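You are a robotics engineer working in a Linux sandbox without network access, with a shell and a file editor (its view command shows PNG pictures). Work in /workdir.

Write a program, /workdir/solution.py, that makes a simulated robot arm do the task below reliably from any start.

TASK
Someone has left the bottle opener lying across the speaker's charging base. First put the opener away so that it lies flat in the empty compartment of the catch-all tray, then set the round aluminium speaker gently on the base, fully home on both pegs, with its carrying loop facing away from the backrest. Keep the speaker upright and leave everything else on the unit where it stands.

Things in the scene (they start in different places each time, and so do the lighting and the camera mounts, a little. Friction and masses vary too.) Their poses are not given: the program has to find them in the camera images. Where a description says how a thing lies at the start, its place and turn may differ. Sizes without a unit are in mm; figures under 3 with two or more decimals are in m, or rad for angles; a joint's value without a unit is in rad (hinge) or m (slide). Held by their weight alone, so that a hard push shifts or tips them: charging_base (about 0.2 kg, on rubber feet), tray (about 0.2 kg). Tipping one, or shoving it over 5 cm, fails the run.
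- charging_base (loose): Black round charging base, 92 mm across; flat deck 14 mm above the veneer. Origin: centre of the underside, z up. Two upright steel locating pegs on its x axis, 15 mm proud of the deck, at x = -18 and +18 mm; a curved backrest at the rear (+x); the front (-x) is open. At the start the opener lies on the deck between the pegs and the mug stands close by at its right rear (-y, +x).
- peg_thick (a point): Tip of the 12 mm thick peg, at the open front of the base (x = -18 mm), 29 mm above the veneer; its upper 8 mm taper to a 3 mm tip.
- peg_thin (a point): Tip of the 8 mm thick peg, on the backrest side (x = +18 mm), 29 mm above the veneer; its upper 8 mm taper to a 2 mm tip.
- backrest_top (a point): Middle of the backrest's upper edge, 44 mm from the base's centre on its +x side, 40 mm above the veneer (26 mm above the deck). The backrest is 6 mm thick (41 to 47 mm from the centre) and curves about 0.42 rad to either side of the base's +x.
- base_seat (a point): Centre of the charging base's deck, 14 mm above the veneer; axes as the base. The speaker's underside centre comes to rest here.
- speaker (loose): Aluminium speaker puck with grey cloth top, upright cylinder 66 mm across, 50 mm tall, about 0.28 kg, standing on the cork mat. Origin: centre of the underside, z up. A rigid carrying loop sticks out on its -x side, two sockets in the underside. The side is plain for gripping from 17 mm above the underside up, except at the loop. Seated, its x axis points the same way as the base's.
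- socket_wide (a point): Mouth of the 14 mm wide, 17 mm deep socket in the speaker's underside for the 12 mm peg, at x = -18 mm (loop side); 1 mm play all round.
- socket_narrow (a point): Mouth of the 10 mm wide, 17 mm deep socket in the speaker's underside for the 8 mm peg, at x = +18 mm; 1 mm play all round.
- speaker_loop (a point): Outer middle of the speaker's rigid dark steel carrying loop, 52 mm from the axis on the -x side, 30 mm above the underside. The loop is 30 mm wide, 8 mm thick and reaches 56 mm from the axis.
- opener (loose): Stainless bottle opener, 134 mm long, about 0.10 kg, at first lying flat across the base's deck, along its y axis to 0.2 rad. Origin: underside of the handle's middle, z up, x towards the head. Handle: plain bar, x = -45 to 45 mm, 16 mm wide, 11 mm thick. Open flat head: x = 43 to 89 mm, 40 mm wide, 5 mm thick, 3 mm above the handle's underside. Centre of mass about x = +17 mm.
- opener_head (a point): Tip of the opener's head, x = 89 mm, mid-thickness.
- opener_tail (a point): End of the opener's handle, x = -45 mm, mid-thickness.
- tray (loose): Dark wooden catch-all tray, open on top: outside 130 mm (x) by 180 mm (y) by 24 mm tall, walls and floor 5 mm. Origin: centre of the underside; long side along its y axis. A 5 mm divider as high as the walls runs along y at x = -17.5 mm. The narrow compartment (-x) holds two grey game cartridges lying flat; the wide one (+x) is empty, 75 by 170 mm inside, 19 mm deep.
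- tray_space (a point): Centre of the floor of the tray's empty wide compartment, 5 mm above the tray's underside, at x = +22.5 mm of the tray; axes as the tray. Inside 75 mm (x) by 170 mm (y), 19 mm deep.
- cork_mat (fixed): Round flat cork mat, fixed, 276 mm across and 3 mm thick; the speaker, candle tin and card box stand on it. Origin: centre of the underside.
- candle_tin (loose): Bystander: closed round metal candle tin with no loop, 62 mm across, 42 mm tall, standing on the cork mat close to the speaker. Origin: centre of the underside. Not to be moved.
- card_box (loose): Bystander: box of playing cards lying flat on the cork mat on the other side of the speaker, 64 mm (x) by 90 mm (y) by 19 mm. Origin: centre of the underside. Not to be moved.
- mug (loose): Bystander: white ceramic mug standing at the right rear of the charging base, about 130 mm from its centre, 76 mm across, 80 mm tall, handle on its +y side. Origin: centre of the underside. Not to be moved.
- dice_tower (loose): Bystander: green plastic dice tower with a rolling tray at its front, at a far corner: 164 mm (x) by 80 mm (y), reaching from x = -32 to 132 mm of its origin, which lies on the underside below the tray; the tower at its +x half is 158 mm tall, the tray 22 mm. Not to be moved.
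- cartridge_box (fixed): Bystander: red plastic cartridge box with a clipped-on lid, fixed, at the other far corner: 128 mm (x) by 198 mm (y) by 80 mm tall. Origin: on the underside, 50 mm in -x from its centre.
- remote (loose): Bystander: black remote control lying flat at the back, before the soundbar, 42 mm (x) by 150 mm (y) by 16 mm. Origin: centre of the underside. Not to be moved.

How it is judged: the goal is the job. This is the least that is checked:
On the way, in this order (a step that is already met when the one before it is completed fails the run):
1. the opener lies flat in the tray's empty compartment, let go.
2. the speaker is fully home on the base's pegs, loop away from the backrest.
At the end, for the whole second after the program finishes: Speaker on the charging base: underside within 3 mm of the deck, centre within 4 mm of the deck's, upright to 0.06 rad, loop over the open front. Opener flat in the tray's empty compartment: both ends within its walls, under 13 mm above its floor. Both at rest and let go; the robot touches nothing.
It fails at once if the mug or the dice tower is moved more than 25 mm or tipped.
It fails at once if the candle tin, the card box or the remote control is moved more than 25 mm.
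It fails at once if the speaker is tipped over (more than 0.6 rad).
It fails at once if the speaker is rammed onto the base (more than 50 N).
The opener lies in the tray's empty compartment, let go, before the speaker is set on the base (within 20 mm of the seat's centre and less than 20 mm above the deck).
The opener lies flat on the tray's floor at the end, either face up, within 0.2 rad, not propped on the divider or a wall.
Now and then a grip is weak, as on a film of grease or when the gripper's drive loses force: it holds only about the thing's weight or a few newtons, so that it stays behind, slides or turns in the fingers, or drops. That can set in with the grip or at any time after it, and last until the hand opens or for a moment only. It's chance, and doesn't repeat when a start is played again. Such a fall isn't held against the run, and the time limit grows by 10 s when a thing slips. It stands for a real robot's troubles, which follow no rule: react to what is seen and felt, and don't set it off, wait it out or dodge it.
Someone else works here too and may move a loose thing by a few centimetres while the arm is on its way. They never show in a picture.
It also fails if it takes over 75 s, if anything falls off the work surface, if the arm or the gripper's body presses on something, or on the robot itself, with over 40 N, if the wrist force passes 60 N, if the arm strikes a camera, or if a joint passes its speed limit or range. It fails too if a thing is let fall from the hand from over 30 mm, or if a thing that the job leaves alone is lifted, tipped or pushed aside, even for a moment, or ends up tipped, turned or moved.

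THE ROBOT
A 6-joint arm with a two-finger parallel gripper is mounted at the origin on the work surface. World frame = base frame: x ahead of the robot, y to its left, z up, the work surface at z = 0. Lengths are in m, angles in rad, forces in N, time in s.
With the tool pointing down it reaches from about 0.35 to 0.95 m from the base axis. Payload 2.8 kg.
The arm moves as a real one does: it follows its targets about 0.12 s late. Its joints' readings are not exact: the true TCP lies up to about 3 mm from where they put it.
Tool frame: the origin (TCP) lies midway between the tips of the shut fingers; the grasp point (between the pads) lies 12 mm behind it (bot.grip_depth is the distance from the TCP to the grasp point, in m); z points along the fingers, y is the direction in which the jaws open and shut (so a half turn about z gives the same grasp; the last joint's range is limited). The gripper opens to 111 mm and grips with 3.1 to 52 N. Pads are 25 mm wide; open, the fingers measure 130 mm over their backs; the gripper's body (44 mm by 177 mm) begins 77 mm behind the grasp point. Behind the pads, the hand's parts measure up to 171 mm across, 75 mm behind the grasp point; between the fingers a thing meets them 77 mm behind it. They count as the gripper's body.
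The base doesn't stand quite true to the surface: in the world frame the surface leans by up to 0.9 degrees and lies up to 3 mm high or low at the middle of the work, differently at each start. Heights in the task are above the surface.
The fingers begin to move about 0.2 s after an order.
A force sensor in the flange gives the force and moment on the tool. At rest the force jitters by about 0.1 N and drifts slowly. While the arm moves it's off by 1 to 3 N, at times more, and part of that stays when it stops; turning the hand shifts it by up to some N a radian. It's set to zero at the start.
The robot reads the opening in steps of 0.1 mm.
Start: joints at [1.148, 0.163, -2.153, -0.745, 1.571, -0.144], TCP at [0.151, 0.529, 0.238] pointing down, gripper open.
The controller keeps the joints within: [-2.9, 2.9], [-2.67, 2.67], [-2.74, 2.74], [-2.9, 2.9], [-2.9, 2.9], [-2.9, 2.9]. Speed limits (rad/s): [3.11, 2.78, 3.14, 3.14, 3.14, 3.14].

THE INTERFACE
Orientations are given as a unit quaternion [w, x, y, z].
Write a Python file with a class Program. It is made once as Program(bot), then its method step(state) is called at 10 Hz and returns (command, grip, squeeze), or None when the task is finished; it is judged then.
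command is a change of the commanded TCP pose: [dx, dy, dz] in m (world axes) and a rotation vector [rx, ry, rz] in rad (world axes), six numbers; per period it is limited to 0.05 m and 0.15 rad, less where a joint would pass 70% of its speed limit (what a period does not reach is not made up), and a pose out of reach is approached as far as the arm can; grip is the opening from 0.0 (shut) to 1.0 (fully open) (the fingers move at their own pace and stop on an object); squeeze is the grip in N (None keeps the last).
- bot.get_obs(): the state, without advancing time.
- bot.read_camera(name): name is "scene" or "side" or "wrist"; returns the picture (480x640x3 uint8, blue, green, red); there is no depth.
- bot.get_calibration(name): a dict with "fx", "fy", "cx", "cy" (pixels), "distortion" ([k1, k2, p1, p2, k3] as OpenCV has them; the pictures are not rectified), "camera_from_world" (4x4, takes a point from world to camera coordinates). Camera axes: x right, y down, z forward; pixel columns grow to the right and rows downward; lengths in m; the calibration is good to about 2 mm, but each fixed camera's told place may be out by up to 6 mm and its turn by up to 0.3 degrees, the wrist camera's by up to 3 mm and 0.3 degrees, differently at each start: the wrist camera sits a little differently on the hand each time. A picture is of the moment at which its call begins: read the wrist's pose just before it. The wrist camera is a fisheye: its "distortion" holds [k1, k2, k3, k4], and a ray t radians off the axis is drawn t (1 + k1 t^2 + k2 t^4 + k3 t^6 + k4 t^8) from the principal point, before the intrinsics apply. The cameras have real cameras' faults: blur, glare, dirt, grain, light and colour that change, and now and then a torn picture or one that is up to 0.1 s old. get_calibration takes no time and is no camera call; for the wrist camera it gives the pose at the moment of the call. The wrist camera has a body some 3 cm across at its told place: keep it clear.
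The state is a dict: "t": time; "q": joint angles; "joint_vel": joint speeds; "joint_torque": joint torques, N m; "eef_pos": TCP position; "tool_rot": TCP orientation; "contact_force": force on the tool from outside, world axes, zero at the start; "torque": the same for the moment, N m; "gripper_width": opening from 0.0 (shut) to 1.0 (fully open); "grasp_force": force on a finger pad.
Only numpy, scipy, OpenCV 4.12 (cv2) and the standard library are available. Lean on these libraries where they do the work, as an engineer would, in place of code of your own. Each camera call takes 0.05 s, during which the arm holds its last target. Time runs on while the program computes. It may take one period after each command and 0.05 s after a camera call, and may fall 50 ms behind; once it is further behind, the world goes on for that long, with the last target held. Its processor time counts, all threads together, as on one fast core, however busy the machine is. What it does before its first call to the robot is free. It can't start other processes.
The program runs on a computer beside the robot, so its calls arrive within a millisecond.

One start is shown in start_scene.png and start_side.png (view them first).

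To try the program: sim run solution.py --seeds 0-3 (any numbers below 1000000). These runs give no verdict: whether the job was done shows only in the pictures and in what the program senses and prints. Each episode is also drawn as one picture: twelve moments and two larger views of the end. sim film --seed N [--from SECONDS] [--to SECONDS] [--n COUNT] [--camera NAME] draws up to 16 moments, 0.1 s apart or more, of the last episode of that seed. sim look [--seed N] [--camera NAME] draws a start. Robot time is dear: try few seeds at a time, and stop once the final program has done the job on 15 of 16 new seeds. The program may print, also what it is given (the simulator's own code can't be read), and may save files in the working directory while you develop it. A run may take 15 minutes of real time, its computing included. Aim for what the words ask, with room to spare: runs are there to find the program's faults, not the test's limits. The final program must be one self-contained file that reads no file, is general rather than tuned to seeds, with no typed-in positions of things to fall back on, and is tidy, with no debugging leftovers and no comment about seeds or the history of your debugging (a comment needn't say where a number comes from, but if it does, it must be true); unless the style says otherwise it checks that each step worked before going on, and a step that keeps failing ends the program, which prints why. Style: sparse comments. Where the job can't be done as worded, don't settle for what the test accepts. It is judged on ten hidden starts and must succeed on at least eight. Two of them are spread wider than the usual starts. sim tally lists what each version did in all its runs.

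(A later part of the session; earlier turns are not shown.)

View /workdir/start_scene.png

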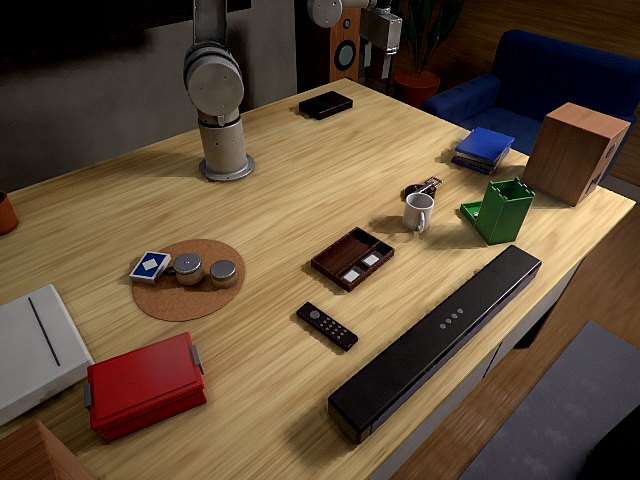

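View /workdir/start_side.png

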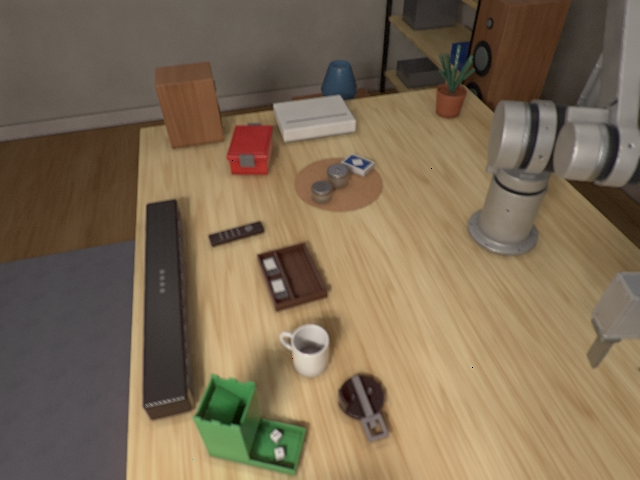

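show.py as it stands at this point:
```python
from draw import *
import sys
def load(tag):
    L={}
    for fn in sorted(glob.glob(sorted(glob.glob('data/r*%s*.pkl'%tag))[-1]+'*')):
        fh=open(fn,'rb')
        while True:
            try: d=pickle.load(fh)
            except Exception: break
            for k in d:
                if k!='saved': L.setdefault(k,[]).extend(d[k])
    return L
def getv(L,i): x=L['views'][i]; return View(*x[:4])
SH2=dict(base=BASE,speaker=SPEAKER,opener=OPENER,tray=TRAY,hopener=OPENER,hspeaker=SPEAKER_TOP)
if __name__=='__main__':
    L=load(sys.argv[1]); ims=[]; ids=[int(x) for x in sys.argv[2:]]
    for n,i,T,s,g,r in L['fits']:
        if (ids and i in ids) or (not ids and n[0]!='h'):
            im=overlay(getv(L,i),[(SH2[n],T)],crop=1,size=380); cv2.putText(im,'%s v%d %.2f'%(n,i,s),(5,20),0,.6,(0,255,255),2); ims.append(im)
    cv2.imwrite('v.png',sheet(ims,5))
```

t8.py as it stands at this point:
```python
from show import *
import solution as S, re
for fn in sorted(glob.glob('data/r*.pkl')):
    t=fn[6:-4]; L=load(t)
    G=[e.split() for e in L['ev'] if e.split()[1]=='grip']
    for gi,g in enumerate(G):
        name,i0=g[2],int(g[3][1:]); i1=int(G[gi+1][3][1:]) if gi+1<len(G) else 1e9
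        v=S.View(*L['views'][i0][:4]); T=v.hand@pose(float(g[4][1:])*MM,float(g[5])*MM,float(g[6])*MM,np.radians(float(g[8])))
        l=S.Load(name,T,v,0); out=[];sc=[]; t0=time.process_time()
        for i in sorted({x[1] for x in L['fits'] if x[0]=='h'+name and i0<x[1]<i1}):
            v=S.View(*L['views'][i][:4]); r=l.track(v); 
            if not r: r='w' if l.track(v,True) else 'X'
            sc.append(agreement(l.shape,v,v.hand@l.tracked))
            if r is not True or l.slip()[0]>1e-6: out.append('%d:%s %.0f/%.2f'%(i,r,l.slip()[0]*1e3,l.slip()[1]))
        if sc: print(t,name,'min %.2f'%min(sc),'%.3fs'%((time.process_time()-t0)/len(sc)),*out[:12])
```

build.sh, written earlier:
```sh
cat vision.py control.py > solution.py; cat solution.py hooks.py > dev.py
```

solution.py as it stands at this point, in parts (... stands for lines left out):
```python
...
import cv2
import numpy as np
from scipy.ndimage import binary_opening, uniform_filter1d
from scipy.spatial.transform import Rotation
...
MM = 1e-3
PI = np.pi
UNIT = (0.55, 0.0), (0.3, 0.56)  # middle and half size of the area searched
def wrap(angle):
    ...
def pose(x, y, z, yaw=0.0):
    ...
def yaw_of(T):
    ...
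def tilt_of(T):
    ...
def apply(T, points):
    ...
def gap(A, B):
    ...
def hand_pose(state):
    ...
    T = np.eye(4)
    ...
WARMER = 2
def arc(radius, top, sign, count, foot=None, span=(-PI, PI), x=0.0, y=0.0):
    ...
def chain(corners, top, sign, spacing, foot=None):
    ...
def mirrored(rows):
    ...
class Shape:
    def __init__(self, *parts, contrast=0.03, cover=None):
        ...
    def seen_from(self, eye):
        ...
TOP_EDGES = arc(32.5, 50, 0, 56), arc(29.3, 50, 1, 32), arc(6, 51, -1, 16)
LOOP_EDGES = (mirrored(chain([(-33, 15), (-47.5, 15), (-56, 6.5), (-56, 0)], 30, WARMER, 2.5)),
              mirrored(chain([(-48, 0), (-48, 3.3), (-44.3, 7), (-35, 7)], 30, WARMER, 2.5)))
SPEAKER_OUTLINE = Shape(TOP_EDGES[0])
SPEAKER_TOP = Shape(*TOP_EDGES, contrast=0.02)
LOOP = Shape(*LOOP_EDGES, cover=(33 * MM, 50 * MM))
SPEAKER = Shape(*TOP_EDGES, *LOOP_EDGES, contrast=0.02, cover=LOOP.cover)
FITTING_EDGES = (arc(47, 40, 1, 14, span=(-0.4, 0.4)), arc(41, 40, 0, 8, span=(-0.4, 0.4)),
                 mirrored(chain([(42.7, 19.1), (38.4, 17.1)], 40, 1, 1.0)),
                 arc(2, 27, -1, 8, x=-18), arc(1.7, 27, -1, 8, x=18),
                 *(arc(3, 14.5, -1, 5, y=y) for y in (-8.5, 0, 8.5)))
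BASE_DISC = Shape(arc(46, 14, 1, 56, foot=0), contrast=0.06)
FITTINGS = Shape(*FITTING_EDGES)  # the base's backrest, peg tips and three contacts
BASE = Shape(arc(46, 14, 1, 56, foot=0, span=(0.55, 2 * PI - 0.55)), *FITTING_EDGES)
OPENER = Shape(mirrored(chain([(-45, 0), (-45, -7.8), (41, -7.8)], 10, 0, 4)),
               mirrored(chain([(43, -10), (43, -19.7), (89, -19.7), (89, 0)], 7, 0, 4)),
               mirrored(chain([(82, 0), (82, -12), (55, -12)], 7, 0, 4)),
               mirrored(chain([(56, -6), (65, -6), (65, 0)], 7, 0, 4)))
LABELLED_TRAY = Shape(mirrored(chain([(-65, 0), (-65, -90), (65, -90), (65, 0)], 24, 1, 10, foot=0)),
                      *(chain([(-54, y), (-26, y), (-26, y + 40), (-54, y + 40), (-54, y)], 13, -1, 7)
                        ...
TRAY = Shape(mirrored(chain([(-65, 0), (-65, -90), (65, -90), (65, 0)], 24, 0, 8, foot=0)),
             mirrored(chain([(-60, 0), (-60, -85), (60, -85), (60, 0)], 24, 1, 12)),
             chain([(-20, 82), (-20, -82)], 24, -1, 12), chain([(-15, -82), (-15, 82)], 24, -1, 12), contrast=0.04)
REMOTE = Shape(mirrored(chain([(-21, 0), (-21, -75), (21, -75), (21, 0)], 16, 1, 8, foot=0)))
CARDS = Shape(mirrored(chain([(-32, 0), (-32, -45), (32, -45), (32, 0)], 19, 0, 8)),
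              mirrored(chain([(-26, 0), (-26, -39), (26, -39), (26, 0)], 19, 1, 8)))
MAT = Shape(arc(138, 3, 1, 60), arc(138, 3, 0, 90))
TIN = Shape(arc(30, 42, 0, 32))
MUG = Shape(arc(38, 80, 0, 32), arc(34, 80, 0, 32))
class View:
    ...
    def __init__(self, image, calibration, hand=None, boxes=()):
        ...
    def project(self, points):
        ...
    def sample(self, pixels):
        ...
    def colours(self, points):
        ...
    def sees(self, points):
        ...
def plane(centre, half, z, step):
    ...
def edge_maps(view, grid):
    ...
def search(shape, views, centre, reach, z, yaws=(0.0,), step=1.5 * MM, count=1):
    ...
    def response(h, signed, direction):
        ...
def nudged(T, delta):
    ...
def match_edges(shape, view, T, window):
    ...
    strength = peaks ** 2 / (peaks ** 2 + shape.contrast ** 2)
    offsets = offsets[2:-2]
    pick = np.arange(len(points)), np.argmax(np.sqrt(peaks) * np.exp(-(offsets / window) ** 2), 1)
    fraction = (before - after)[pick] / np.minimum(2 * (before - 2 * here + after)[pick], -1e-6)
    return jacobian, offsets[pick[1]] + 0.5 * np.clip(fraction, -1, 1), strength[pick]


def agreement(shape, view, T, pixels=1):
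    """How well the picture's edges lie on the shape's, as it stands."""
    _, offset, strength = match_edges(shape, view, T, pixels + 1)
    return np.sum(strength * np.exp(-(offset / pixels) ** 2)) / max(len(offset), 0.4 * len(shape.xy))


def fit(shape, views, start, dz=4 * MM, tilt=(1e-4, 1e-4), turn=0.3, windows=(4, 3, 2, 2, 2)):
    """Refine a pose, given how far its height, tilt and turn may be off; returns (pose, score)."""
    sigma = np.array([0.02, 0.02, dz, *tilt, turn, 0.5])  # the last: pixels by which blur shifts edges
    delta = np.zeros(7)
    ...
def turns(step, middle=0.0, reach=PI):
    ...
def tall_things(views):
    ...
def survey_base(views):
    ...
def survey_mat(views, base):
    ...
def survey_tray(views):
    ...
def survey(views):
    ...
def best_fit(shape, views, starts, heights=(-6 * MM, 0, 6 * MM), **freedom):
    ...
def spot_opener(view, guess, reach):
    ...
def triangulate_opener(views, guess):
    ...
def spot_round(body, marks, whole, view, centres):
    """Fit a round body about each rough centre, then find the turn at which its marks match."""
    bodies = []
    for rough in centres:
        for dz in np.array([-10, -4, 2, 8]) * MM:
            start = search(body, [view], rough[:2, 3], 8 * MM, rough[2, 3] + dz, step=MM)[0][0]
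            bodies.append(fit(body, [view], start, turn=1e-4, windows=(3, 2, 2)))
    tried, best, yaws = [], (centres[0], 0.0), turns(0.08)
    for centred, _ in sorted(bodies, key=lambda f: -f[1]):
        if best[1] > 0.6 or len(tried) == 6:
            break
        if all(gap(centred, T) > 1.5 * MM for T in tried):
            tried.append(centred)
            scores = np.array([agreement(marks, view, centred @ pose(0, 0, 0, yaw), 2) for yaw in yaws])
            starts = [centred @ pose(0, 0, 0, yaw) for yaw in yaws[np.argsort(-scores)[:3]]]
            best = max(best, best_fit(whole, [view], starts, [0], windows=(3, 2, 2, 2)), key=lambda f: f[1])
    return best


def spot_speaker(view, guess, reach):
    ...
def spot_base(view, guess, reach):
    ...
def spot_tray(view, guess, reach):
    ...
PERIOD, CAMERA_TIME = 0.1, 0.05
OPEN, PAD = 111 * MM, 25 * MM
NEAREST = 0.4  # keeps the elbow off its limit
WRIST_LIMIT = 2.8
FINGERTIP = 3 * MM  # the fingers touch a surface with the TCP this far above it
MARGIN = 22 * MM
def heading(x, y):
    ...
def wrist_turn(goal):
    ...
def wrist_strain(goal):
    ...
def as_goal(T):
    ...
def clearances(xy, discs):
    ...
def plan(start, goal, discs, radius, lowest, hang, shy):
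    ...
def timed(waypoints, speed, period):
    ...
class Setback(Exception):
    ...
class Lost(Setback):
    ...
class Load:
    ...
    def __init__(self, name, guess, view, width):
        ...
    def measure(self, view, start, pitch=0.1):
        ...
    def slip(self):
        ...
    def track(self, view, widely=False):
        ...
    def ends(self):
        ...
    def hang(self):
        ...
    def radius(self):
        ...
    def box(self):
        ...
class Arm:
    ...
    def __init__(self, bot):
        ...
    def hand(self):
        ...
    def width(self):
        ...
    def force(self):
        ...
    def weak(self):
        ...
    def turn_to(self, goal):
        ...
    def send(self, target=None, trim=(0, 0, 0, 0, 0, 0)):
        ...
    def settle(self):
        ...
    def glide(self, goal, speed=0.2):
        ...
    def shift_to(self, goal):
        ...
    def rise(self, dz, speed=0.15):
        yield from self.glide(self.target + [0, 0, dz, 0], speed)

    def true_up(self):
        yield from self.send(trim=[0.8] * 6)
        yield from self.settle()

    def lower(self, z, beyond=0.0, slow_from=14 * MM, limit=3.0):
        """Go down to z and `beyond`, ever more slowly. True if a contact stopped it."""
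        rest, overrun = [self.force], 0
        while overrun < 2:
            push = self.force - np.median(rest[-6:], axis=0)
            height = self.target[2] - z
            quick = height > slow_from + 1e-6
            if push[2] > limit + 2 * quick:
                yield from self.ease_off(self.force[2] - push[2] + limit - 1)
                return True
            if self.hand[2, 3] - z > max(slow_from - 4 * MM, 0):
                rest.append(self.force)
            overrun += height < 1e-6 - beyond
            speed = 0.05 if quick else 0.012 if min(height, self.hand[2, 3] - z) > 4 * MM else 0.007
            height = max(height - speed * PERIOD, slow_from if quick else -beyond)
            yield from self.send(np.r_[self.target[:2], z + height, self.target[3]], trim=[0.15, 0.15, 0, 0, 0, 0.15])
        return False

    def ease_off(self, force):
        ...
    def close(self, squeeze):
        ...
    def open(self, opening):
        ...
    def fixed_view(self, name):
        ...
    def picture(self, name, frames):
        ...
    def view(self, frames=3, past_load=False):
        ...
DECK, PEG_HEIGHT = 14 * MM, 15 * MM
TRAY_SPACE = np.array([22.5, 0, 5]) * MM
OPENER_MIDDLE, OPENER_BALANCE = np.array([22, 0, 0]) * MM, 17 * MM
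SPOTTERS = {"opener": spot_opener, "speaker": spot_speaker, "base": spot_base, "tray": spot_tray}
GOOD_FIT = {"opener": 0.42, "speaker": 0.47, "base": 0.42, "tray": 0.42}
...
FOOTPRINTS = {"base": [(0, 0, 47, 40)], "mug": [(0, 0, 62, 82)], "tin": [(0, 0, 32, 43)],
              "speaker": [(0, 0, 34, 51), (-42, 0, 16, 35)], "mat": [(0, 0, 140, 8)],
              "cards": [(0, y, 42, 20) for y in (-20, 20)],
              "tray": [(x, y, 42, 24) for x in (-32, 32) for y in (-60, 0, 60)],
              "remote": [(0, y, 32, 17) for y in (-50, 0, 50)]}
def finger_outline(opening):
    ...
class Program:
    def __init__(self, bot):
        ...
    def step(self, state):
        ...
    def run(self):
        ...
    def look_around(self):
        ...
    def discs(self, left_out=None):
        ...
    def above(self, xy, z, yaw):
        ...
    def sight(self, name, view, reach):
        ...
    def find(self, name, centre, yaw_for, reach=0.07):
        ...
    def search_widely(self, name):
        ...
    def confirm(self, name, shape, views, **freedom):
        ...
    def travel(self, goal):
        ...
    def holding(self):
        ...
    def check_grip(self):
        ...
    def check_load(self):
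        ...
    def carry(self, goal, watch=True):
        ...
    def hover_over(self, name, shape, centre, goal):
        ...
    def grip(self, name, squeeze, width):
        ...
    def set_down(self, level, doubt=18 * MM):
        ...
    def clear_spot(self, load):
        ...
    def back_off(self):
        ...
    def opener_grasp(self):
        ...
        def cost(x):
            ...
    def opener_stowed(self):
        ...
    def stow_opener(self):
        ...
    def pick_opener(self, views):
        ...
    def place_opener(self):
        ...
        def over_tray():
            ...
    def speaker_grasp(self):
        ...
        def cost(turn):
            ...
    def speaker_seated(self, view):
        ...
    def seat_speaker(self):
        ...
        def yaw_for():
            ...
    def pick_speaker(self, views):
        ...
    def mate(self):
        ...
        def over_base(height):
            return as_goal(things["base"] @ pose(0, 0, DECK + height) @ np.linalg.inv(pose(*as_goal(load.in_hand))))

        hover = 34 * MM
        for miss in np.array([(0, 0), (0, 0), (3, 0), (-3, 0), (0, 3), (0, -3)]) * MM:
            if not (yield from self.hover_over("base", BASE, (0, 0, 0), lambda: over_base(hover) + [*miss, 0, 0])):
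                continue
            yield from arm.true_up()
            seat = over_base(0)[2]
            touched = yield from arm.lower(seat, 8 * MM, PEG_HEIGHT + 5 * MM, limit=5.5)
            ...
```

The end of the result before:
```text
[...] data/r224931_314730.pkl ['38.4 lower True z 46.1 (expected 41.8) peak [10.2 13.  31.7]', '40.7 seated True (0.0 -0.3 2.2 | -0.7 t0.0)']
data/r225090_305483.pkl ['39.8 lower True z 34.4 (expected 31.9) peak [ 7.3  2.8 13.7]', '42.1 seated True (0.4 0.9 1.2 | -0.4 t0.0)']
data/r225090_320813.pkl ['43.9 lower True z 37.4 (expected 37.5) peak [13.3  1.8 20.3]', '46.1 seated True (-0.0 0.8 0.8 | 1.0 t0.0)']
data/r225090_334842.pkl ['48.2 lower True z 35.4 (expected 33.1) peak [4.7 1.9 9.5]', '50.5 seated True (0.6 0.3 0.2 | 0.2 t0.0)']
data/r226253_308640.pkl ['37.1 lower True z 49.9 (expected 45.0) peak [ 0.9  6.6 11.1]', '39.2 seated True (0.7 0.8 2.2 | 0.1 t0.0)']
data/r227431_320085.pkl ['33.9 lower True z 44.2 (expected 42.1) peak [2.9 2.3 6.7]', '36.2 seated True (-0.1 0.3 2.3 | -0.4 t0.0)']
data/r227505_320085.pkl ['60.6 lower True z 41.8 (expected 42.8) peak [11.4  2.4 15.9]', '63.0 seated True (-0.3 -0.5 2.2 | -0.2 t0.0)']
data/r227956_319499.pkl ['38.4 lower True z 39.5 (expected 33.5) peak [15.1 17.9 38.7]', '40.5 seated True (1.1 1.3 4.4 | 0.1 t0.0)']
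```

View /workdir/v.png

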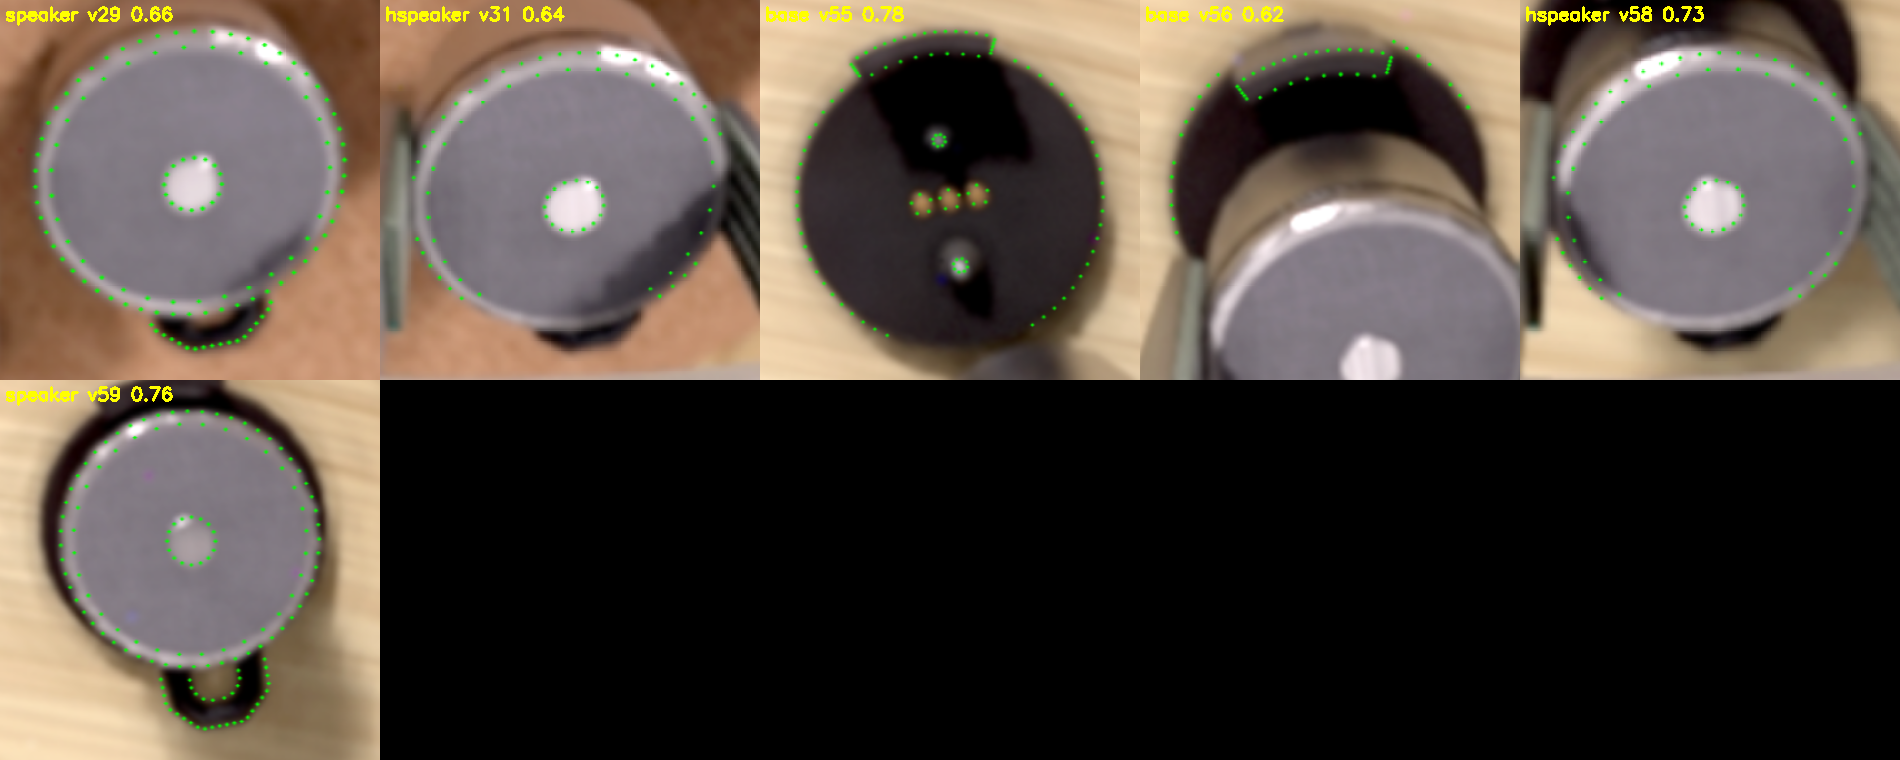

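```bash
cd /workdir && python3 - <<'E'
s=open('control.py').read()
def sub(a,b):
    global s
    assert a in s,a
    s=s.replace(a,b)
sub("slow_from=14 * MM, limit=3.0):","slow_from=14 * MM, limit=3.0, creep=0.006):")
sub("speed = 0.05 if quick else 0.012 if min(height, self.hand[2, 3] - z) > 4 * MM else 0.007","speed = 0.05 if quick else 0.009 if height > 10 * MM else creep")
sub("PEG_HEIGHT + 5 * MM, limit=5.5)","PEG_HEIGHT + 7 * MM, limit=5.5, creep=0.004)")
open('control.py','w').write(s)
E
sh build.sh; sim run dev.py --seeds 405,211 | grep -v drawn
```

```text
seed 405: stopped at 75.00 s: out of time (75.0 s, 5.14 s of it while the program computed)
  peaks (forces smoothed over 0.04 s; joint_speed as a share of its limit): {'wrist_N': 13.83, 'joint_speed': 0.58}
  printed:
    log 228320_319499
    6.3 spot opener v3 (362.8 286.7 11.4 | 107.6 t0.0) 0.76
    6.3 spot base v3 (361.0 292.1 -8.0 | 22.0 t0.0) 0.64
    7.6 confirm opener v4 True (363.0 286.5 10.7 | 107.6 t0.0) 0.74 -> (362.9 286.7 9.3 | 107.6 t0.0)
    10.8 lower False z 14.3 (expected 13.8) peak [0.4 1.  0.8]
    11.5 grip opener v5 (21.8 -1.3 -4.9 | 0.2 t0.0) (21.7 -1.2 -4.6 | 0.5 t2.3) w15.7
    15.7 spot tray v23 (517.2 -57.1 -3.6 | 138.3 t0.0) 0.74
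    16.9 confirm tray v24 True (516.9 -57.1 -3.4 | 138.3 t0.0) 0.71 -> (517.0 -57.2 -3.5 | 138.3 t0.0)
    21.4 lower True z 8.5 (expected 6.4) peak [ 4.1  1.2 14.6]
    23.5 spot opener v26 (487.1 -58.2 2.7 | 49.2 t0.0) 0.77
    23.5 spot tray v26 (520.9 -53.5 -4.2 | 138.3 t0.0) 0.76
    26.0 spot speaker v27 (462.0 -388.5 0.2 | 110.3 t0.0) 0.75
    29.2 spot speaker v28 (465.1 -388.4 0.3 | 110.1 t0.0) 0.74
    30.5 confirm speaker v29 True (465.1 -388.2 1.2 | 110.1 t0.0) 0.67 -> (465.1 -388.4 0.8 | 110.0 t0.0)
    31.8 lower False z 26.7 (expected 27.8) peak [0.9 1.2 1.5]
    32.5 grip speaker v30 (0.4 -1.3 -27.4 | 11.4 t0.0) (-0.9 -1.2 -29.6 | 11.4 t0.2) w65.5
    37.9 spot base v55 (358.7 290.5 -10.8 | -158.4 t0.0) 0.79
    42.6 confirm base v56 True (359.1 291.1 -9.8 | -158.2 t0.0) 0.46 -> (358.8 290.5 -9.6 | -158.7 t0.0)
    45.2 lower True z 45.7 (expected 31.8) peak [ 2.   6.8 12.5]
    48.5 spot base v71 (359.6 291.7 -9.4 | 23.0 t0.0) 0.80
    53.0 confirm base v72 False (359.4 293.4 -8.9 | 23.5 t0.0) 0.25 -> (359.6 291.7 -9.4 | 23.0 t0.0)
    54.5 spot base v80 (357.3 287.8 -11.1 | -157.5 t0.0) 0.81
    59.1 confirm base v81 True (358.9 288.3 -9.9 | -155.8 t0.0) 0.42 -> (357.8 288.1 -8.5 | -157.2 t0.0)
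    61.8 lower True z 46.5 (expected 32.9) peak [ 2.7  7.  11.4]
    64.9 spot base v96 (360.2 289.7 -10.0 | 24.6 t0.0) 0.79
    69.3 confirm base v97 False (361.8 292.2 -10.1 | 25.5 t0.0) 0.34 -> (360.2 289.7 -10.0 | 24.6 t0.0)
    70.8 spot base v105 (358.5 286.2 -10.7 | -156.0 t0.0) 0.76
seed 211: ran (47.3 s, 3.95 s of it while the program computed)
  peaks (forces smoothed over 0.04 s; joint_speed as a share of its limit): {'wrist_N': 5.5, 'joint_speed': 0.45}; upsets: ['tray was moved 22 mm at 15.7 s']
  printed:
    log 228328_325187
    6.5 spot opener v3 (414.2 207.7 9.8 | 107.7 t0.0) 0.62
    6.5 spot base v3 (413.4 215.1 -0.9 | 7.8 t0.0) 0.52
    7.9 confirm opener v4 True (414.8 206.3 13.2 | 107.5 t0.0) 0.59 -> (414.6 206.6 13.8 | 107.6 t0.0)
    10.9 lower False z 18.8 (expected 18.3) peak [0.6 1.  1.4]
    11.7 grip opener v5 (17.8 0.7 -5.0 | -0.3 t0.0) (18.0 0.2 -7.5 | -0.1 t1.1) w15.7
    17.6 spot tray v36 (708.3 -49.9 -3.4 | -123.7 t0.0) 0.55
    18.9 confirm tray v37 True (707.9 -49.1 -3.5 | -123.4 t0.0) 0.55 -> (708.3 -49.5 -3.6 | -123.4 t0.0)
    23.1 lower True z 9.4 (expected 6.4) peak [0.8 1.4 5.7]
    25.0 spot opener v39 (679.0 -56.2 0.4 | -33.3 t0.0) 0.82
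    25.0 spot tray v39 (708.7 -50.5 -2.7 | -123.7 t0.0) 0.64
    27.1 spot speaker v40 (409.2 -379.5 -2.7 | -93.7 t0.0) 0.79
    29.0 spot speaker v41 (408.7 -379.1 -4.7 | -94.0 t0.0) 0.76
    30.4 confirm speaker v42 True (408.7 -378.2 -2.8 | -92.7 t0.0) 0.68 -> (408.6 -378.8 -1.9 | -94.0 t0.0)
    31.6 lower False z 21.9 (expected 25.1) peak [0.9 1.5 0.7]
    32.3 grip speaker v43 (0.7 0.2 -24.2 | -0.1 t0.1) (0.6 0.3 -24.3 | -0.1 t0.3) w65.5
    37.5 spot base v68 (414.0 214.3 -4.9 | 7.8 t0.0) 0.72
    38.8 confirm base v69 True (414.0 213.7 -3.9 | 7.0 t0.0) 0.61 -> (414.0 214.2 -3.8 | 8.1 t0.0)
    43.5 lower True z 37.1 (expected 34.4) peak [3.4 2.1 7. ]
    45.9 spot speaker v72 (414.5 214.7 14.9 | 8.0 t0.0) 0.67
    45.9 seated True (-0.4 0.5 2.7 | 0.0 t0.0)
    Done: the opener is in the tray and the speaker is on its base.
2 run
```

```bash
cd /workdir && python3 show.py 228320 3 55 56 71 72 80 96; cat > t8.py <<'E'
from show import *
import os
B=[]
for fn in sorted(glob.glob('data/r*.pkl')):
    tag=os.path.basename(fn)[1:-4]; L=load(tag)
    if len(L.get('views',[]))<3: continue
    mug=None
    for n,i,T,s,g,r in L.get('fits',[]):
        if n=='base' and g is not None:
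            if mug is None: mug=survey_base([getv(L,k) for k in range(3)])[1]
            v=getv(L,i); A,a=spot_base(v,g,r); B.append((tag,i,L['views'][i][:4],g,r,mug))
            def ev(T):
                T,s=fit(BASE,[v],T,windows=(3,2,2,2)); _,o,st=match_edges(FITTINGS,v,T,3); return '%.2f mean %.2f sum %.1f n%d'%(s,agreement(FITTINGS,v,T,2),np.sum(st*np.exp(-(o/2)**2)),len(o))
            m=np.linalg.inv(A)@mug
            print(tag,i,f(A),ev(A),'| flip',ev(A@pose(0,0,0,PI)),'| mug %.0f'%np.degrees(np.arctan2(m[1,3],m[0,3])))
pickle.dump(B,open('bases.pkl','wb'))
E
python3 t8.py
```

View /workdir/v.png

```text
223570_34065 3 (567.8 -23.3 -2.5 | -17.1 t0.0) 0.63 mean 0.71 sum 45.0 n63 | flip 0.53 mean 0.42 sum 26.8 n63 | mug -65
223570_34065 47 (573.1 -22.0 -5.9 | -22.2 t0.0) 0.65 mean 0.90 sum 56.4 n63 | flip 0.56 mean 0.69 sum 43.4 n63 | mug -62
223570_34065 61 (575.6 -21.6 -6.4 | -21.0 t0.0) 0.68 mean 0.90 sum 57.0 n63 | flip 0.60 mean 0.72 sum 45.3 n63 | mug -64
223570_34065 65 (578.3 -22.0 -1.2 | -19.3 t0.0) 0.57 mean 0.50 sum 31.4 n63 | flip 0.46 mean 0.31 sum 19.7 n63 | mug -67
223688_325527 3 (550.6 -72.9 0.1 | 21.6 t0.0) 0.65 mean 0.73 sum 46.2 n63 | flip 0.46 mean 0.40 sum 25.2 n63 | mug -66
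223702_320813 3 (470.3 45.1 -5.4 | 4.6 t0.0) 0.66 mean 0.70 sum 43.9 n63 | flip 0.48 mean 0.41 sum 25.7 n63 | mug -63
223702_321462 3 (509.3 -298.3 -7.0 | -12.1 t0.0) 0.67 mean 0.68 sum 42.7 n63 | flip 0.53 mean 0.47 sum 29.6 n63 | mug -62
223703_323049 3 (512.8 -353.1 -1.5 | -22.8 t0.0) 0.67 mean 0.67 sum 42.1 n63 | flip 0.50 mean 0.43 sum 27.1 n63 | mug -63
223783_320813 3 (470.3 45.0 -5.9 | 4.7 t0.0) 0.69 mean 0.72 sum 45.6 n63 | flip 0.50 mean 0.40 sum 25.5 n63 | mug -63
223783_321462 3 (509.3 -298.3 -7.1 | -12.0 t0.0) 0.70 mean 0.70 sum 43.9 n63 | flip 0.51 mean 0.47 sum 29.7 n63 | mug -62
223783_325527 3 (550.6 -72.8 0.2 | 21.6 t0.0) 0.65 mean 0.72 sum 45.5 n63 | flip 0.44 mean 0.39 sum 24.6 n63 | mug -66
223898_325527 3 (550.5 -72.8 0.3 | 21.7 t0.0) 0.66 mean 0.74 sum 46.3 n63 | flip 0.44 mean 0.39 sum 24.7 n63 | mug -66
223898_325527 45 (549.1 -72.4 -1.8 | 21.2 t0.0) 0.63 mean 0.89 sum 55.8 n63 | flip 0.53 mean 0.59 sum 37.4 n63 | mug -65
223898_325527 49 (548.8 -71.6 -1.8 | 20.8 t0.0) 0.62 mean 0.55 sum 34.4 n63 | flip 0.49 mean 0.30 sum 18.8 n63 | mug -65
223909_323049 3 (512.8 -353.1 -1.6 | -22.9 t0.0) 0.67 mean 0.66 sum 41.8 n63 | flip 0.48 mean 0.42 sum 26.7 n63 | mug -63
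223909_323049 64 (517.2 -355.3 -3.2 | -26.0 t0.0) 0.64 mean 0.82 sum 51.4 n63 | flip 0.55 mean 0.59 sum 36.9 n63 | mug -62
223909_323049 68 (517.3 -355.6 -4.8 | -79.4 t0.0) 0.51 mean 0.35 sum 21.9 n63 | flip 0.49 mean 0.30 sum 18.6 n63 | mug -8
223912_334842 3 (508.8 -324.7 -7.6 | -12.3 t0.0) 0.67 mean 0.69 sum 43.8 n63 | flip 0.50 mean 0.43 sum 27.2 n63 | mug -62
223912_334842 58 (510.8 -328.6 -10.1 | -13.1 t0.0) 0.65 mean 0.84 sum 53.0 n63 | flip 0.56 mean 0.64 sum 40.4 n63 | mug -62
223912_334842 62 (511.3 -330.3 -12.1 | 80.3 t0.0) 0.51 mean 0.37 sum 23.6 n63 | flip 0.46 mean 0.31 sum 19.3 n63 | mug -155
223914_337492 3 (535.5 -225.3 -0.5 | -8.0 t0.0) 0.54 mean 0.54 sum 34.3 n63 | flip 0.42 mean 0.40 sum 25.5 n63 | mug -61
223914_337492 47 (539.7 -227.5 -0.5 | -10.2 t0.0) 0.64 mean 0.80 sum 50.1 n63 | flip 0.55 mean 0.61 sum 38.3 n63 | mug -60
223914_337492 51 (542.8 -228.5 0.4 | -10.3 t0.0) 0.55 mean 0.44 sum 27.7 n63 | flip 0.46 mean 0.25 sum 15.9 n63 | mug -61
224131_335780 3 (439.7 -207.2 -4.3 | -16.1 t0.0) 0.67 mean 0.69 sum 43.3 n63 | flip 0.47 mean 0.43 sum 26.9 n63 | mug -60
224131_335780 44 (440.1 -205.5 -5.5 | -16.0 t0.0) 0.72 mean 0.84 sum 53.2 n63 | flip 0.57 mean 0.60 sum 37.9 n63 | mug -61
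224131_335780 49 (438.8 -205.9 -5.9 | -20.9 t0.0) 0.62 mean 0.48 sum 29.9 n63 | flip 0.50 mean 0.27 sum 17.3 n63 | mug -55
224132_348716 3 (464.0 -250.0 -0.4 | 16.0 t0.0) 0.65 mean 0.73 sum 45.8 n63 | flip 0.48 mean 0.47 sum 29.8 n63 | mug -66
224132_348716 71 (465.7 -250.7 -3.5 | 15.5 t0.0) 0.63 mean 0.86 sum 54.4 n63 | flip 0.53 mean 0.70 sum 43.9 n63 | mug -66
224133_300992 3 (454.7 394.1 -1.3 | 16.7 t0.0) 0.66 mean 0.72 sum 45.1 n63 | flip 0.45 mean 0.44 sum 27.9 n63 | mug -63
224134_359207 3 (508.0 -180.3 -4.8 | -20.1 t0.0) 0.63 mean 0.68 sum 42.8 n63 | flip 0.50 mean 0.43 sum 27.1 n63 | mug -61
224134_359207 64 (510.4 -176.5 -5.3 | -20.2 t0.0) 0.71 mean 0.84 sum 53.1 n63 | flip 0.55 mean 0.61 sum 38.3 n63 | mug -62
224134_359207 68 (511.8 -177.9 -5.1 | -19.9 t0.0) 0.59 mean 0.45 sum 28.3 n63 | flip 0.48 mean 0.27 sum 16.7 n63 | mug -63
224455_300992 3 (454.7 394.2 -1.2 | 16.7 t0.0) 0.64 mean 0.71 sum 44.6 n63 | flip 0.45 mean 0.43 sum 27.3 n63 | mug -63
224455_300992 60 (454.1 395.9 -3.2 | 16.7 t0.0) 0.67 mean 0.88 sum 55.2 n63 | flip 0.50 mean 0.60 sum 37.6 n63 | mug -63
224455_300992 74 (449.4 391.4 -3.3 | 15.7 t0.0) 0.68 mean 0.86 sum 54.4 n63 | flip 0.52 mean 0.53 sum 33.5 n63 | mug -60
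224455_300992 88 (443.0 384.7 -3.0 | 14.1 t0.0) 0.65 mean 0.86 sum 54.0 n63 | flip 0.59 mean 0.63 sum 34.0 n54 | mug -54
224455_300992 102 (437.9 375.8 -3.3 | 13.0 t0.0) 0.66 mean 0.85 sum 53.3 n63 | flip 0.55 mean 0.59 sum 37.0 n63 | mug -49
224455_300992 116 (427.6 367.9 -3.2 | 11.7 t0.0) 0.69 mean 0.84 sum 53.0 n63 | flip 0.60 mean 0.68 sum 31.3 n46 | mug -43
224465_305483 3 (412.1 295.6 -9.5 | -26.8 t0.0) 0.58 mean 0.65 sum 40.7 n63 | flip 0.42 mean 0.43 sum 27.2 n63 | mug -62
224465_305483 5 (414.7 293.0 -9.3 | -26.3 t0.0) 0.57 mean 0.62 sum 39.2 n63 | flip 0.40 mean 0.42 sum 26.8 n63 | mug -64
224465_305483 7 (415.2 292.5 -9.7 | -26.5 t0.0) 0.57 mean 0.61 sum 38.6 n63 | flip 0.41 mean 0.43 sum 27.4 n63 | mug -64
224465_305483 9 (414.9 292.9 -9.3 | -26.3 t0.0) 0.60 mean 0.67 sum 42.1 n63 | flip 0.40 mean 0.41 sum 25.9 n63 | mug -64
224465_305483 11 (415.5 292.6 -9.6 | -26.3 t0.0) 0.57 mean 0.65 sum 40.8 n63 | flip 0.41 mean 0.43 sum 26.8 n63 | mug -64
224622_348716 3 (466.7 -249.7 -1.5 | 16.1 t0.0) 0.64 mean 0.72 sum 45.5 n63 | flip 0.52 mean 0.47 sum 29.7 n63 | mug -67
224622_348716 67 (465.5 -251.0 -3.7 | 15.7 t0.0) 0.68 mean 0.87 sum 54.6 n63 | flip 0.59 mean 0.68 sum 42.8 n63 | mug -66
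224622_348716 71 (468.2 -251.1 -1.5 | 16.0 t0.0) 0.56 mean 0.46 sum 29.2 n63 | flip 0.47 mean 0.29 sum 18.2 n63 | mug -67
224911_305483 3 (412.0 295.6 -8.6 | -26.6 t0.0) 0.59 mean 0.64 sum 40.1 n63 | flip 0.41 mean 0.41 sum 25.9 n63 | mug -62
224911_305483 5 (412.5 295.4 -9.1 | -26.8 t0.0) 0.57 mean 0.65 sum 41.2 n63 | flip 0.40 mean 0.44 sum 27.7 n63 | mug -62
224911_305483 7 (412.5 295.1 -8.9 | -26.5 t0.0) 0.60 mean 0.67 sum 41.9 n63 | flip 0.42 mean 0.47 sum 29.4 n63 | mug -62
224911_305483 9 (413.2 294.4 -9.5 | -26.5 t0.0) 0.55 mean 0.61 sum 38.4 n63 | flip 0.41 mean 0.43 sum 27.4 n63 | mug -63
224911_305483 11 (413.6 294.2 -9.5 | -26.7 t0.0) 0.59 mean 0.67 sum 42.0 n63 | flip 0.43 mean 0.44 sum 27.5 n63 | mug -63
224924_300992 3 (454.6 394.3 -1.4 | 16.6 t0.0) 0.64 mean 0.72 sum 45.1 n63 | flip 0.43 mean 0.44 sum 27.8 n63 | mug -63
224924_300992 69 (454.5 396.1 -2.3 | 16.5 t0.0) 0.65 mean 0.89 sum 55.9 n63 | flip 0.52 mean 0.64 sum 40.1 n63 | mug -63
224931_314730 3 (426.0 -227.5 0.1 | -18.2 t0.0) 0.62 mean 0.68 sum 43.0 n63 | flip 0.45 mean 0.43 sum 27.0 n63 | mug -62
224931_314730 58 (426.9 -227.8 -1.5 | -18.3 t0.0) 0.69 mean 0.87 sum 55.1 n63 | flip 0.53 mean 0.62 sum 39.3 n63 | mug -62
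225090_305483 3 (411.6 296.0 -9.9 | -26.7 t0.0) 0.59 mean 0.67 sum 42.4 n63 | flip 0.45 mean 0.45 sum 28.2 n63 | mug -62
225090_305483 68 (408.8 298.2 -11.1 | -26.4 t0.0) 0.68 mean 0.84 sum 52.7 n63 | flip 0.54 mean 0.55 sum 34.5 n63 | mug -61
225090_320813 3 (470.4 45.0 -6.0 | 4.6 t0.0) 0.68 mean 0.72 sum 45.5 n63 | flip 0.47 mean 0.41 sum 25.9 n63 | mug -63
225090_320813 6 (470.8 44.9 -6.0 | 4.8 t0.0) 0.71 mean 0.80 sum 50.7 n63 | flip 0.55 mean 0.52 sum 32.7 n63 | mug -63
225090_320813 49 (471.1 45.8 -7.4 | 4.5 t0.0) 0.63 mean 0.89 sum 55.9 n63 | flip 0.46 mean 0.57 sum 36.0 n63 | mug -63
225090_334842 3 (508.7 -324.6 -7.8 | -12.5 t0.0) 0.68 mean 0.70 sum 44.0 n63 | flip 0.53 mean 0.47 sum 29.7 n63 | mug -62
225090_334842 69 (509.5 -327.6 -10.0 | -12.4 t0.0) 0.68 mean 0.87 sum 54.7 n63 | flip 0.58 mean 0.64 sum 40.4 n63 | mug -62
225759_308640 3 (515.5 -349.4 2.2 | 9.4 t0.0) 0.73 mean 0.72 sum 45.1 n63 | flip 0.54 mean 0.42 sum 26.3 n63 | mug -65
226253_308640 3 (515.5 -349.4 2.3 | 9.3 t0.0) 0.72 mean 0.71 sum 44.8 n63 | flip 0.53 mean 0.43 sum 26.8 n63 | mug -65
226253_308640 60 (514.3 -349.3 1.3 | 9.4 t0.0) 0.71 mean 0.87 sum 55.0 n63 | flip 0.56 mean 0.59 sum 37.1 n63 | mug -64
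227431_320085 3 (609.2 82.7 -1.0 | 2.8 t0.0) 0.66 mean 0.69 sum 43.5 n63 | flip 0.49 mean 0.44 sum 27.4 n63 | mug -66
227431_320085 43 (609.3 80.1 -1.5 | 2.1 t0.0) 0.68 mean 0.86 sum 54.1 n63 | flip 0.55 mean 0.65 sum 41.1 n63 | mug -65
227505_320085 3 (609.3 82.9 0.1 | 2.2 t0.0) 0.66 mean 0.70 sum 43.9 n63 | flip 0.48 mean 0.42 sum 26.4 n63 | mug -65
227505_320085 73 (609.3 79.9 -0.6 | 2.2 t0.0) 0.72 mean 0.86 sum 54.1 n63 | flip 0.55 mean 0.57 sum 36.1 n63 | mug -65
227956_319499 3 (361.1 292.0 -7.5 | 22.1 t0.0) 0.63 mean 0.71 sum 44.5 n63 | flip 0.49 mean 0.47 sum 29.5 n63 | mug -69
227956_319499 55 (358.9 290.7 -10.0 | 21.9 t0.0) 0.79 mean 0.92 sum 57.8 n63 | flip 0.76 mean 0.90 sum 28.1 n31 | mug -68
228320_319499 3 (361.0 292.1 -8.0 | 22.0 t0.0) 0.65 mean 0.73 sum 45.8 n63 | flip 0.51 mean 0.47 sum 29.8 n63 | mug -69
228320_319499 55 (358.7 290.5 -10.8 | -158.4 t0.0) 0.79 mean 0.89 sum 27.5 n31 | flip 0.77 mean 0.92 sum 57.9 n63 | mug 112
228320_319499 71 (359.6 291.7 -9.4 | 23.0 t0.0) 0.81 mean 0.83 sum 52.5 n63 | flip 0.68 mean 0.69 sum 43.7 n63 | mug -70
228320_319499 80 (357.3 287.8 -11.1 | -157.5 t0.0) 0.80 mean 0.90 sum 28.0 n31 | flip 0.81 mean 0.92 sum 58.2 n63 | mug 113
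228320_319499 96 (360.2 289.7 -10.0 | 24.6 t0.0) 0.78 mean 0.81 sum 51.3 n63 | flip 0.66 mean 0.67 sum 42.0 n63 | mug -71
228320_319499 105 (358.5 286.2 -10.7 | -156.0 t0.0) 0.76 mean 0.92 sum 28.5 n31 | flip 0.83 mean 0.94 sum 59.3 n63 | mug 111
228328_325187 3 (413.4 215.1 -0.9 | 7.8 t0.0) 0.53 mean 0.73 sum 45.8 n63 | flip 0.33 mean 0.40 sum 25.2 n63 | mug -60
228328_325187 68 (414.0 214.3 -4.9 | 7.8 t0.0) 0.72 mean 0.91 sum 57.4 n63 | flip 0.68 mean 0.82 sum 25.5 n31 | mug -60
```

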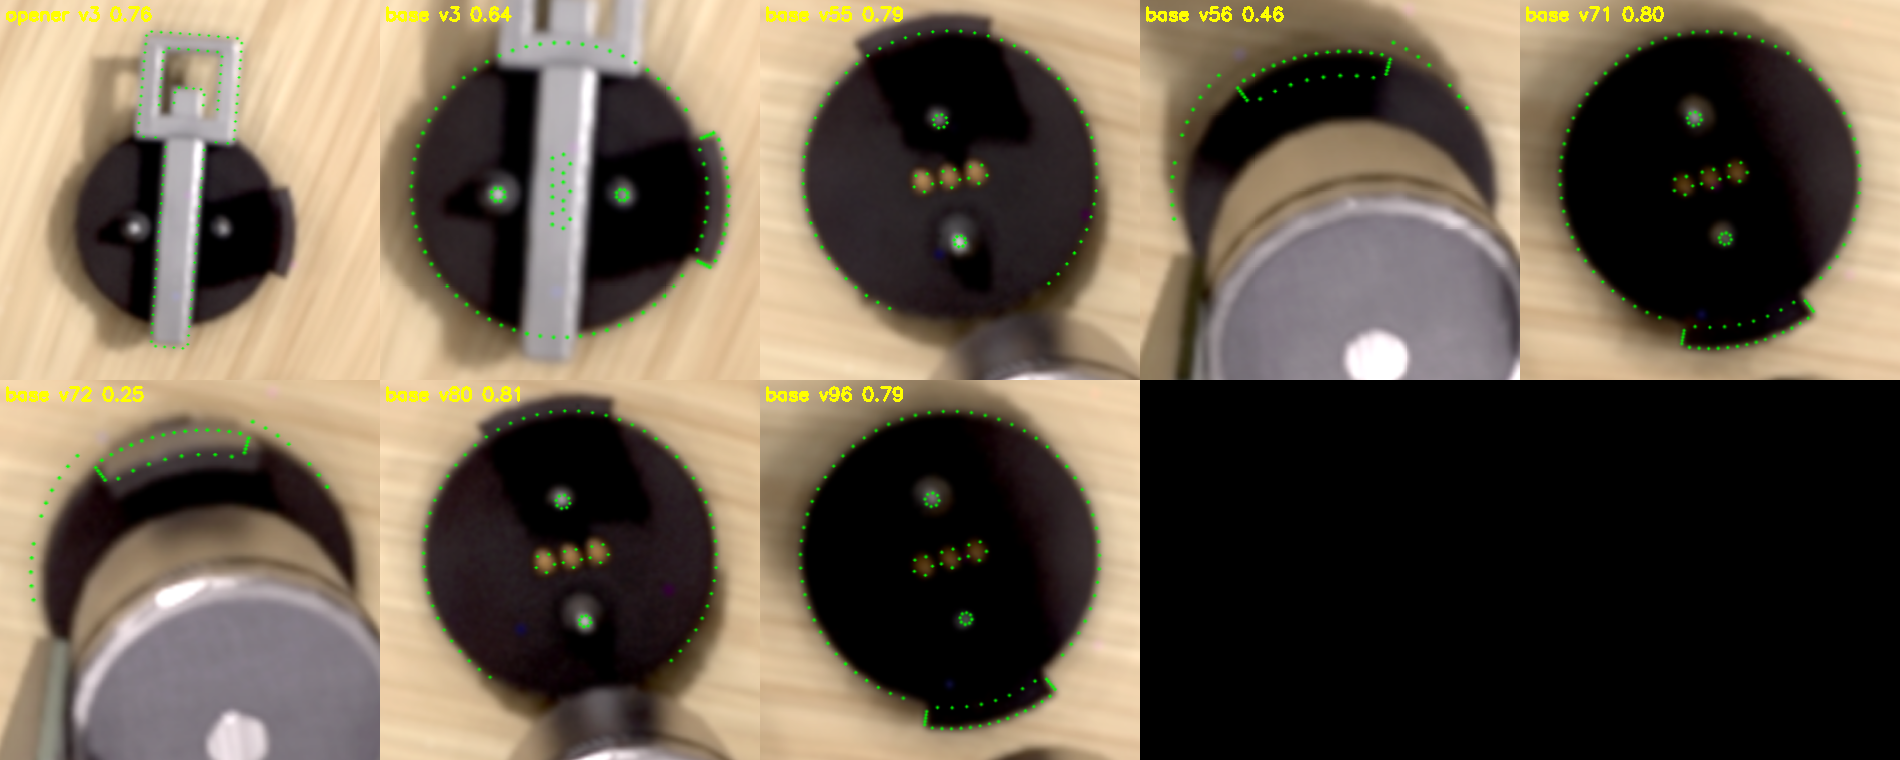

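```bash
cd /workdir && python3 - <<'E'
s=open('vision.py').read()
def sub(a,b):
    global s
    assert a in s,a
    s=s.replace(a,b)
sub('''def agreement(shape, view, T, pixels=1):
    """How well the picture's edges lie on the shape's, as it stands."""
    _, offset, strength = match_edges(shape, view, T, pixels + 1)
    return np.sum(strength * np.exp(-(offset / pixels) ** 2)) / max(len(offset), 0.4 * len(shape.xy))
''','''def agreement(shape, view, T, pixels=1, must_show=0.4):
    """How well the picture's edges lie on the shape's, of which the share `must_show` has to be in sight."""
    _, offset, strength = match_edges(shape, view, T, pixels + 1)
    return np.sum(strength * np.exp(-(offset / pixels) ** 2)) / max(len(offset), must_show * len(shape.xy))
''')
sub("centred @ pose(0, 0, 0, yaw), 2) for","centred @ pose(0, 0, 0, yaw), 2, must_show=1) for")
open('vision.py','w').write(s)
E
sh build.sh; awk 'length>120' solution.py; python3 - <<'E'
from show import *
for tag,i,x,g,r,mug in pickle.load(open('bases.pkl','rb')):
    A,a=spot_base(View(*x),g,r); m=np.linalg.inv(A)@mug; b=np.degrees(np.arctan2(m[1,3],m[0,3]))
    if abs(b+63)>9 or tag.startswith('2283'): print(tag,i,f(A),'%.2f mug %.0f'%(a,b))
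for tag,i,x,T,s,g,r in pickle.load(open('spk.pkl','rb')):
    U,u=spot_speaker(View(*x),g,r)
    if u<.62 or gap(U,T)>1e-3 or abs(wrap(yaw_of(U)-yaw_of(T)))>.04: print(tag,i,f(U),'%.2f'%u)
E
sim run dev.py --seeds 405 | grep -v drawn
```

```text
223909_323049 68 (517.3 -355.6 -4.8 | -79.4 t0.0) 0.51 mug -8
223912_334842 62 (511.3 -330.3 -12.1 | 80.3 t0.0) 0.51 mug -155
224455_300992 102 (437.9 375.8 -3.3 | 13.0 t0.0) 0.67 mug -49
224455_300992 116 (427.6 367.9 -3.2 | 11.7 t0.0) 0.70 mug -43
228320_319499 3 (361.0 292.1 -8.0 | 22.0 t0.0) 0.64 mug -69
228320_319499 55 (359.3 290.8 -9.3 | 22.0 t0.0) 0.77 mug -68
228320_319499 71 (359.6 291.7 -9.4 | 23.0 t0.0) 0.80 mug -70
228320_319499 80 (358.0 288.2 -9.6 | 23.0 t0.0) 0.80 mug -68
228320_319499 96 (360.2 289.7 -10.0 | 24.6 t0.0) 0.79 mug -71
228320_319499 105 (358.9 286.4 -9.3 | 24.6 t0.0) 0.83 mug -69
228328_325187 3 (413.4 215.1 -0.9 | 7.8 t0.0) 0.52 mug -60
228328_325187 68 (414.0 214.3 -4.9 | 7.9 t0.0) 0.72 mug -60
224131_335780 26 (591.6 43.7 3.4 | -4.2 t0.0) 0.81
224132_348716 28 (552.6 -84.7 1.2 | -121.8 t0.0) 0.59
224132_348716 29 (551.8 -81.6 1.3 | -121.3 t0.0) 0.56
224133_300992 34 (696.3 -121.7 -10.8 | -100.9 t0.0) 0.36
224133_300992 35 (693.9 -129.3 -5.1 | 4.1 t0.0) 0.43
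224133_300992 36 (664.5 -237.6 -2.8 | -5.1 t0.0) 0.26
224133_300992 37 (694.2 -128.9 -4.1 | 4.5 t0.0) 0.40
224133_300992 38 (666.4 -238.9 -9.0 | 38.1 t0.0) 0.29
224133_300992 39 (694.0 -129.0 -4.4 | 4.4 t0.0) 0.42
224622_348716 36 (552.4 -84.1 1.1 | -121.4 t0.0) 0.60
224622_348716 37 (552.0 -81.6 0.6 | -121.1 t0.0) 0.56
225759_308640 32 (364.8 350.7 2.8 | -53.0 t0.0) 0.61
225759_308640 33 (364.8 350.7 2.5 | -52.3 t0.0) 0.61
225759_308640 34 (364.7 350.5 2.9 | -52.9 t0.0) 0.58
225759_308640 35 (364.8 350.8 1.4 | -51.9 t0.0) 0.59
225759_308640 36 (364.7 350.5 2.9 | -52.8 t0.0) 0.59
225759_308640 37 (364.8 350.8 1.4 | -52.0 t0.0) 0.60
seed 405: ran (46.7 s, 3.7 s of it while the program computed)
  peaks (forces smoothed over 0.04 s; joint_speed as a share of its limit): {'wrist_N': 12.98, 'joint_speed': 0.58}
  printed:
    log 228738_319499
    6.5 spot opener v3 (362.9 286.3 11.6 | 107.7 t0.0) 0.75
    6.5 spot base v3 (361.1 291.9 -7.4 | 22.2 t0.0) 0.65
    7.8 confirm opener v4 True (363.0 286.5 10.7 | 107.7 t0.0) 0.72 -> (363.0 286.6 9.5 | 107.7 t0.0)
    11.0 lower False z 14.4 (expected 14.0) peak [1.  1.1 0.9]
    11.7 grip opener v5 (21.7 -1.2 -4.9 | 0.2 t0.0) (21.6 -1.1 -4.7 | 0.5 t2.2) w15.7
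    15.7 spot tray v23 (517.3 -57.2 -3.4 | 138.3 t0.0) 0.76
    16.7 confirm tray v24 True (516.1 -56.9 -4.5 | 138.3 t0.0) 0.73 -> (516.8 -57.1 -4.5 | 138.4 t0.0)
    21.1 lower True z 6.9 (expected 5.3) peak [ 2.8  1.6 13.6]
    23.0 spot opener v26 (485.9 -57.6 2.8 | 48.7 t0.0) 0.73
    23.0 spot tray v26 (517.6 -57.2 -3.5 | 138.3 t0.0) 0.75
    25.6 spot speaker v27 (462.0 -388.6 -0.0 | 110.3 t0.0) 0.76
    28.7 spot speaker v28 (465.1 -388.4 0.4 | 110.0 t0.0) 0.74
    30.0 confirm speaker v29 True (465.1 -388.1 1.2 | 110.1 t0.0) 0.69 -> (465.1 -388.4 0.7 | 110.1 t0.0)
    31.3 lower False z 26.6 (expected 27.7) peak [0.7 1.2 0.9]
    32.0 grip speaker v30 (0.3 -1.3 -27.5 | 11.5 t0.0) (-0.7 -1.3 -29.2 | 11.5 t0.1) w65.5
    37.0 spot base v55 (359.0 291.0 -8.8 | 22.1 t0.0) 0.78
    38.2 confirm base v56 True (358.6 290.5 -6.9 | 22.1 t0.0) 0.63 -> (358.9 290.8 -5.9 | 22.3 t0.0)
    43.1 lower True z 39.7 (expected 35.5) peak [ 6.7  5.1 12.9]
    45.3 spot speaker v59 (358.9 291.7 10.5 | 22.9 t0.0) 0.78
    45.3 seated True (0.7 0.7 3.2 | 0.8 t0.0)
    Done: the opener is in the tray and the speaker is on its base.
1 run
```

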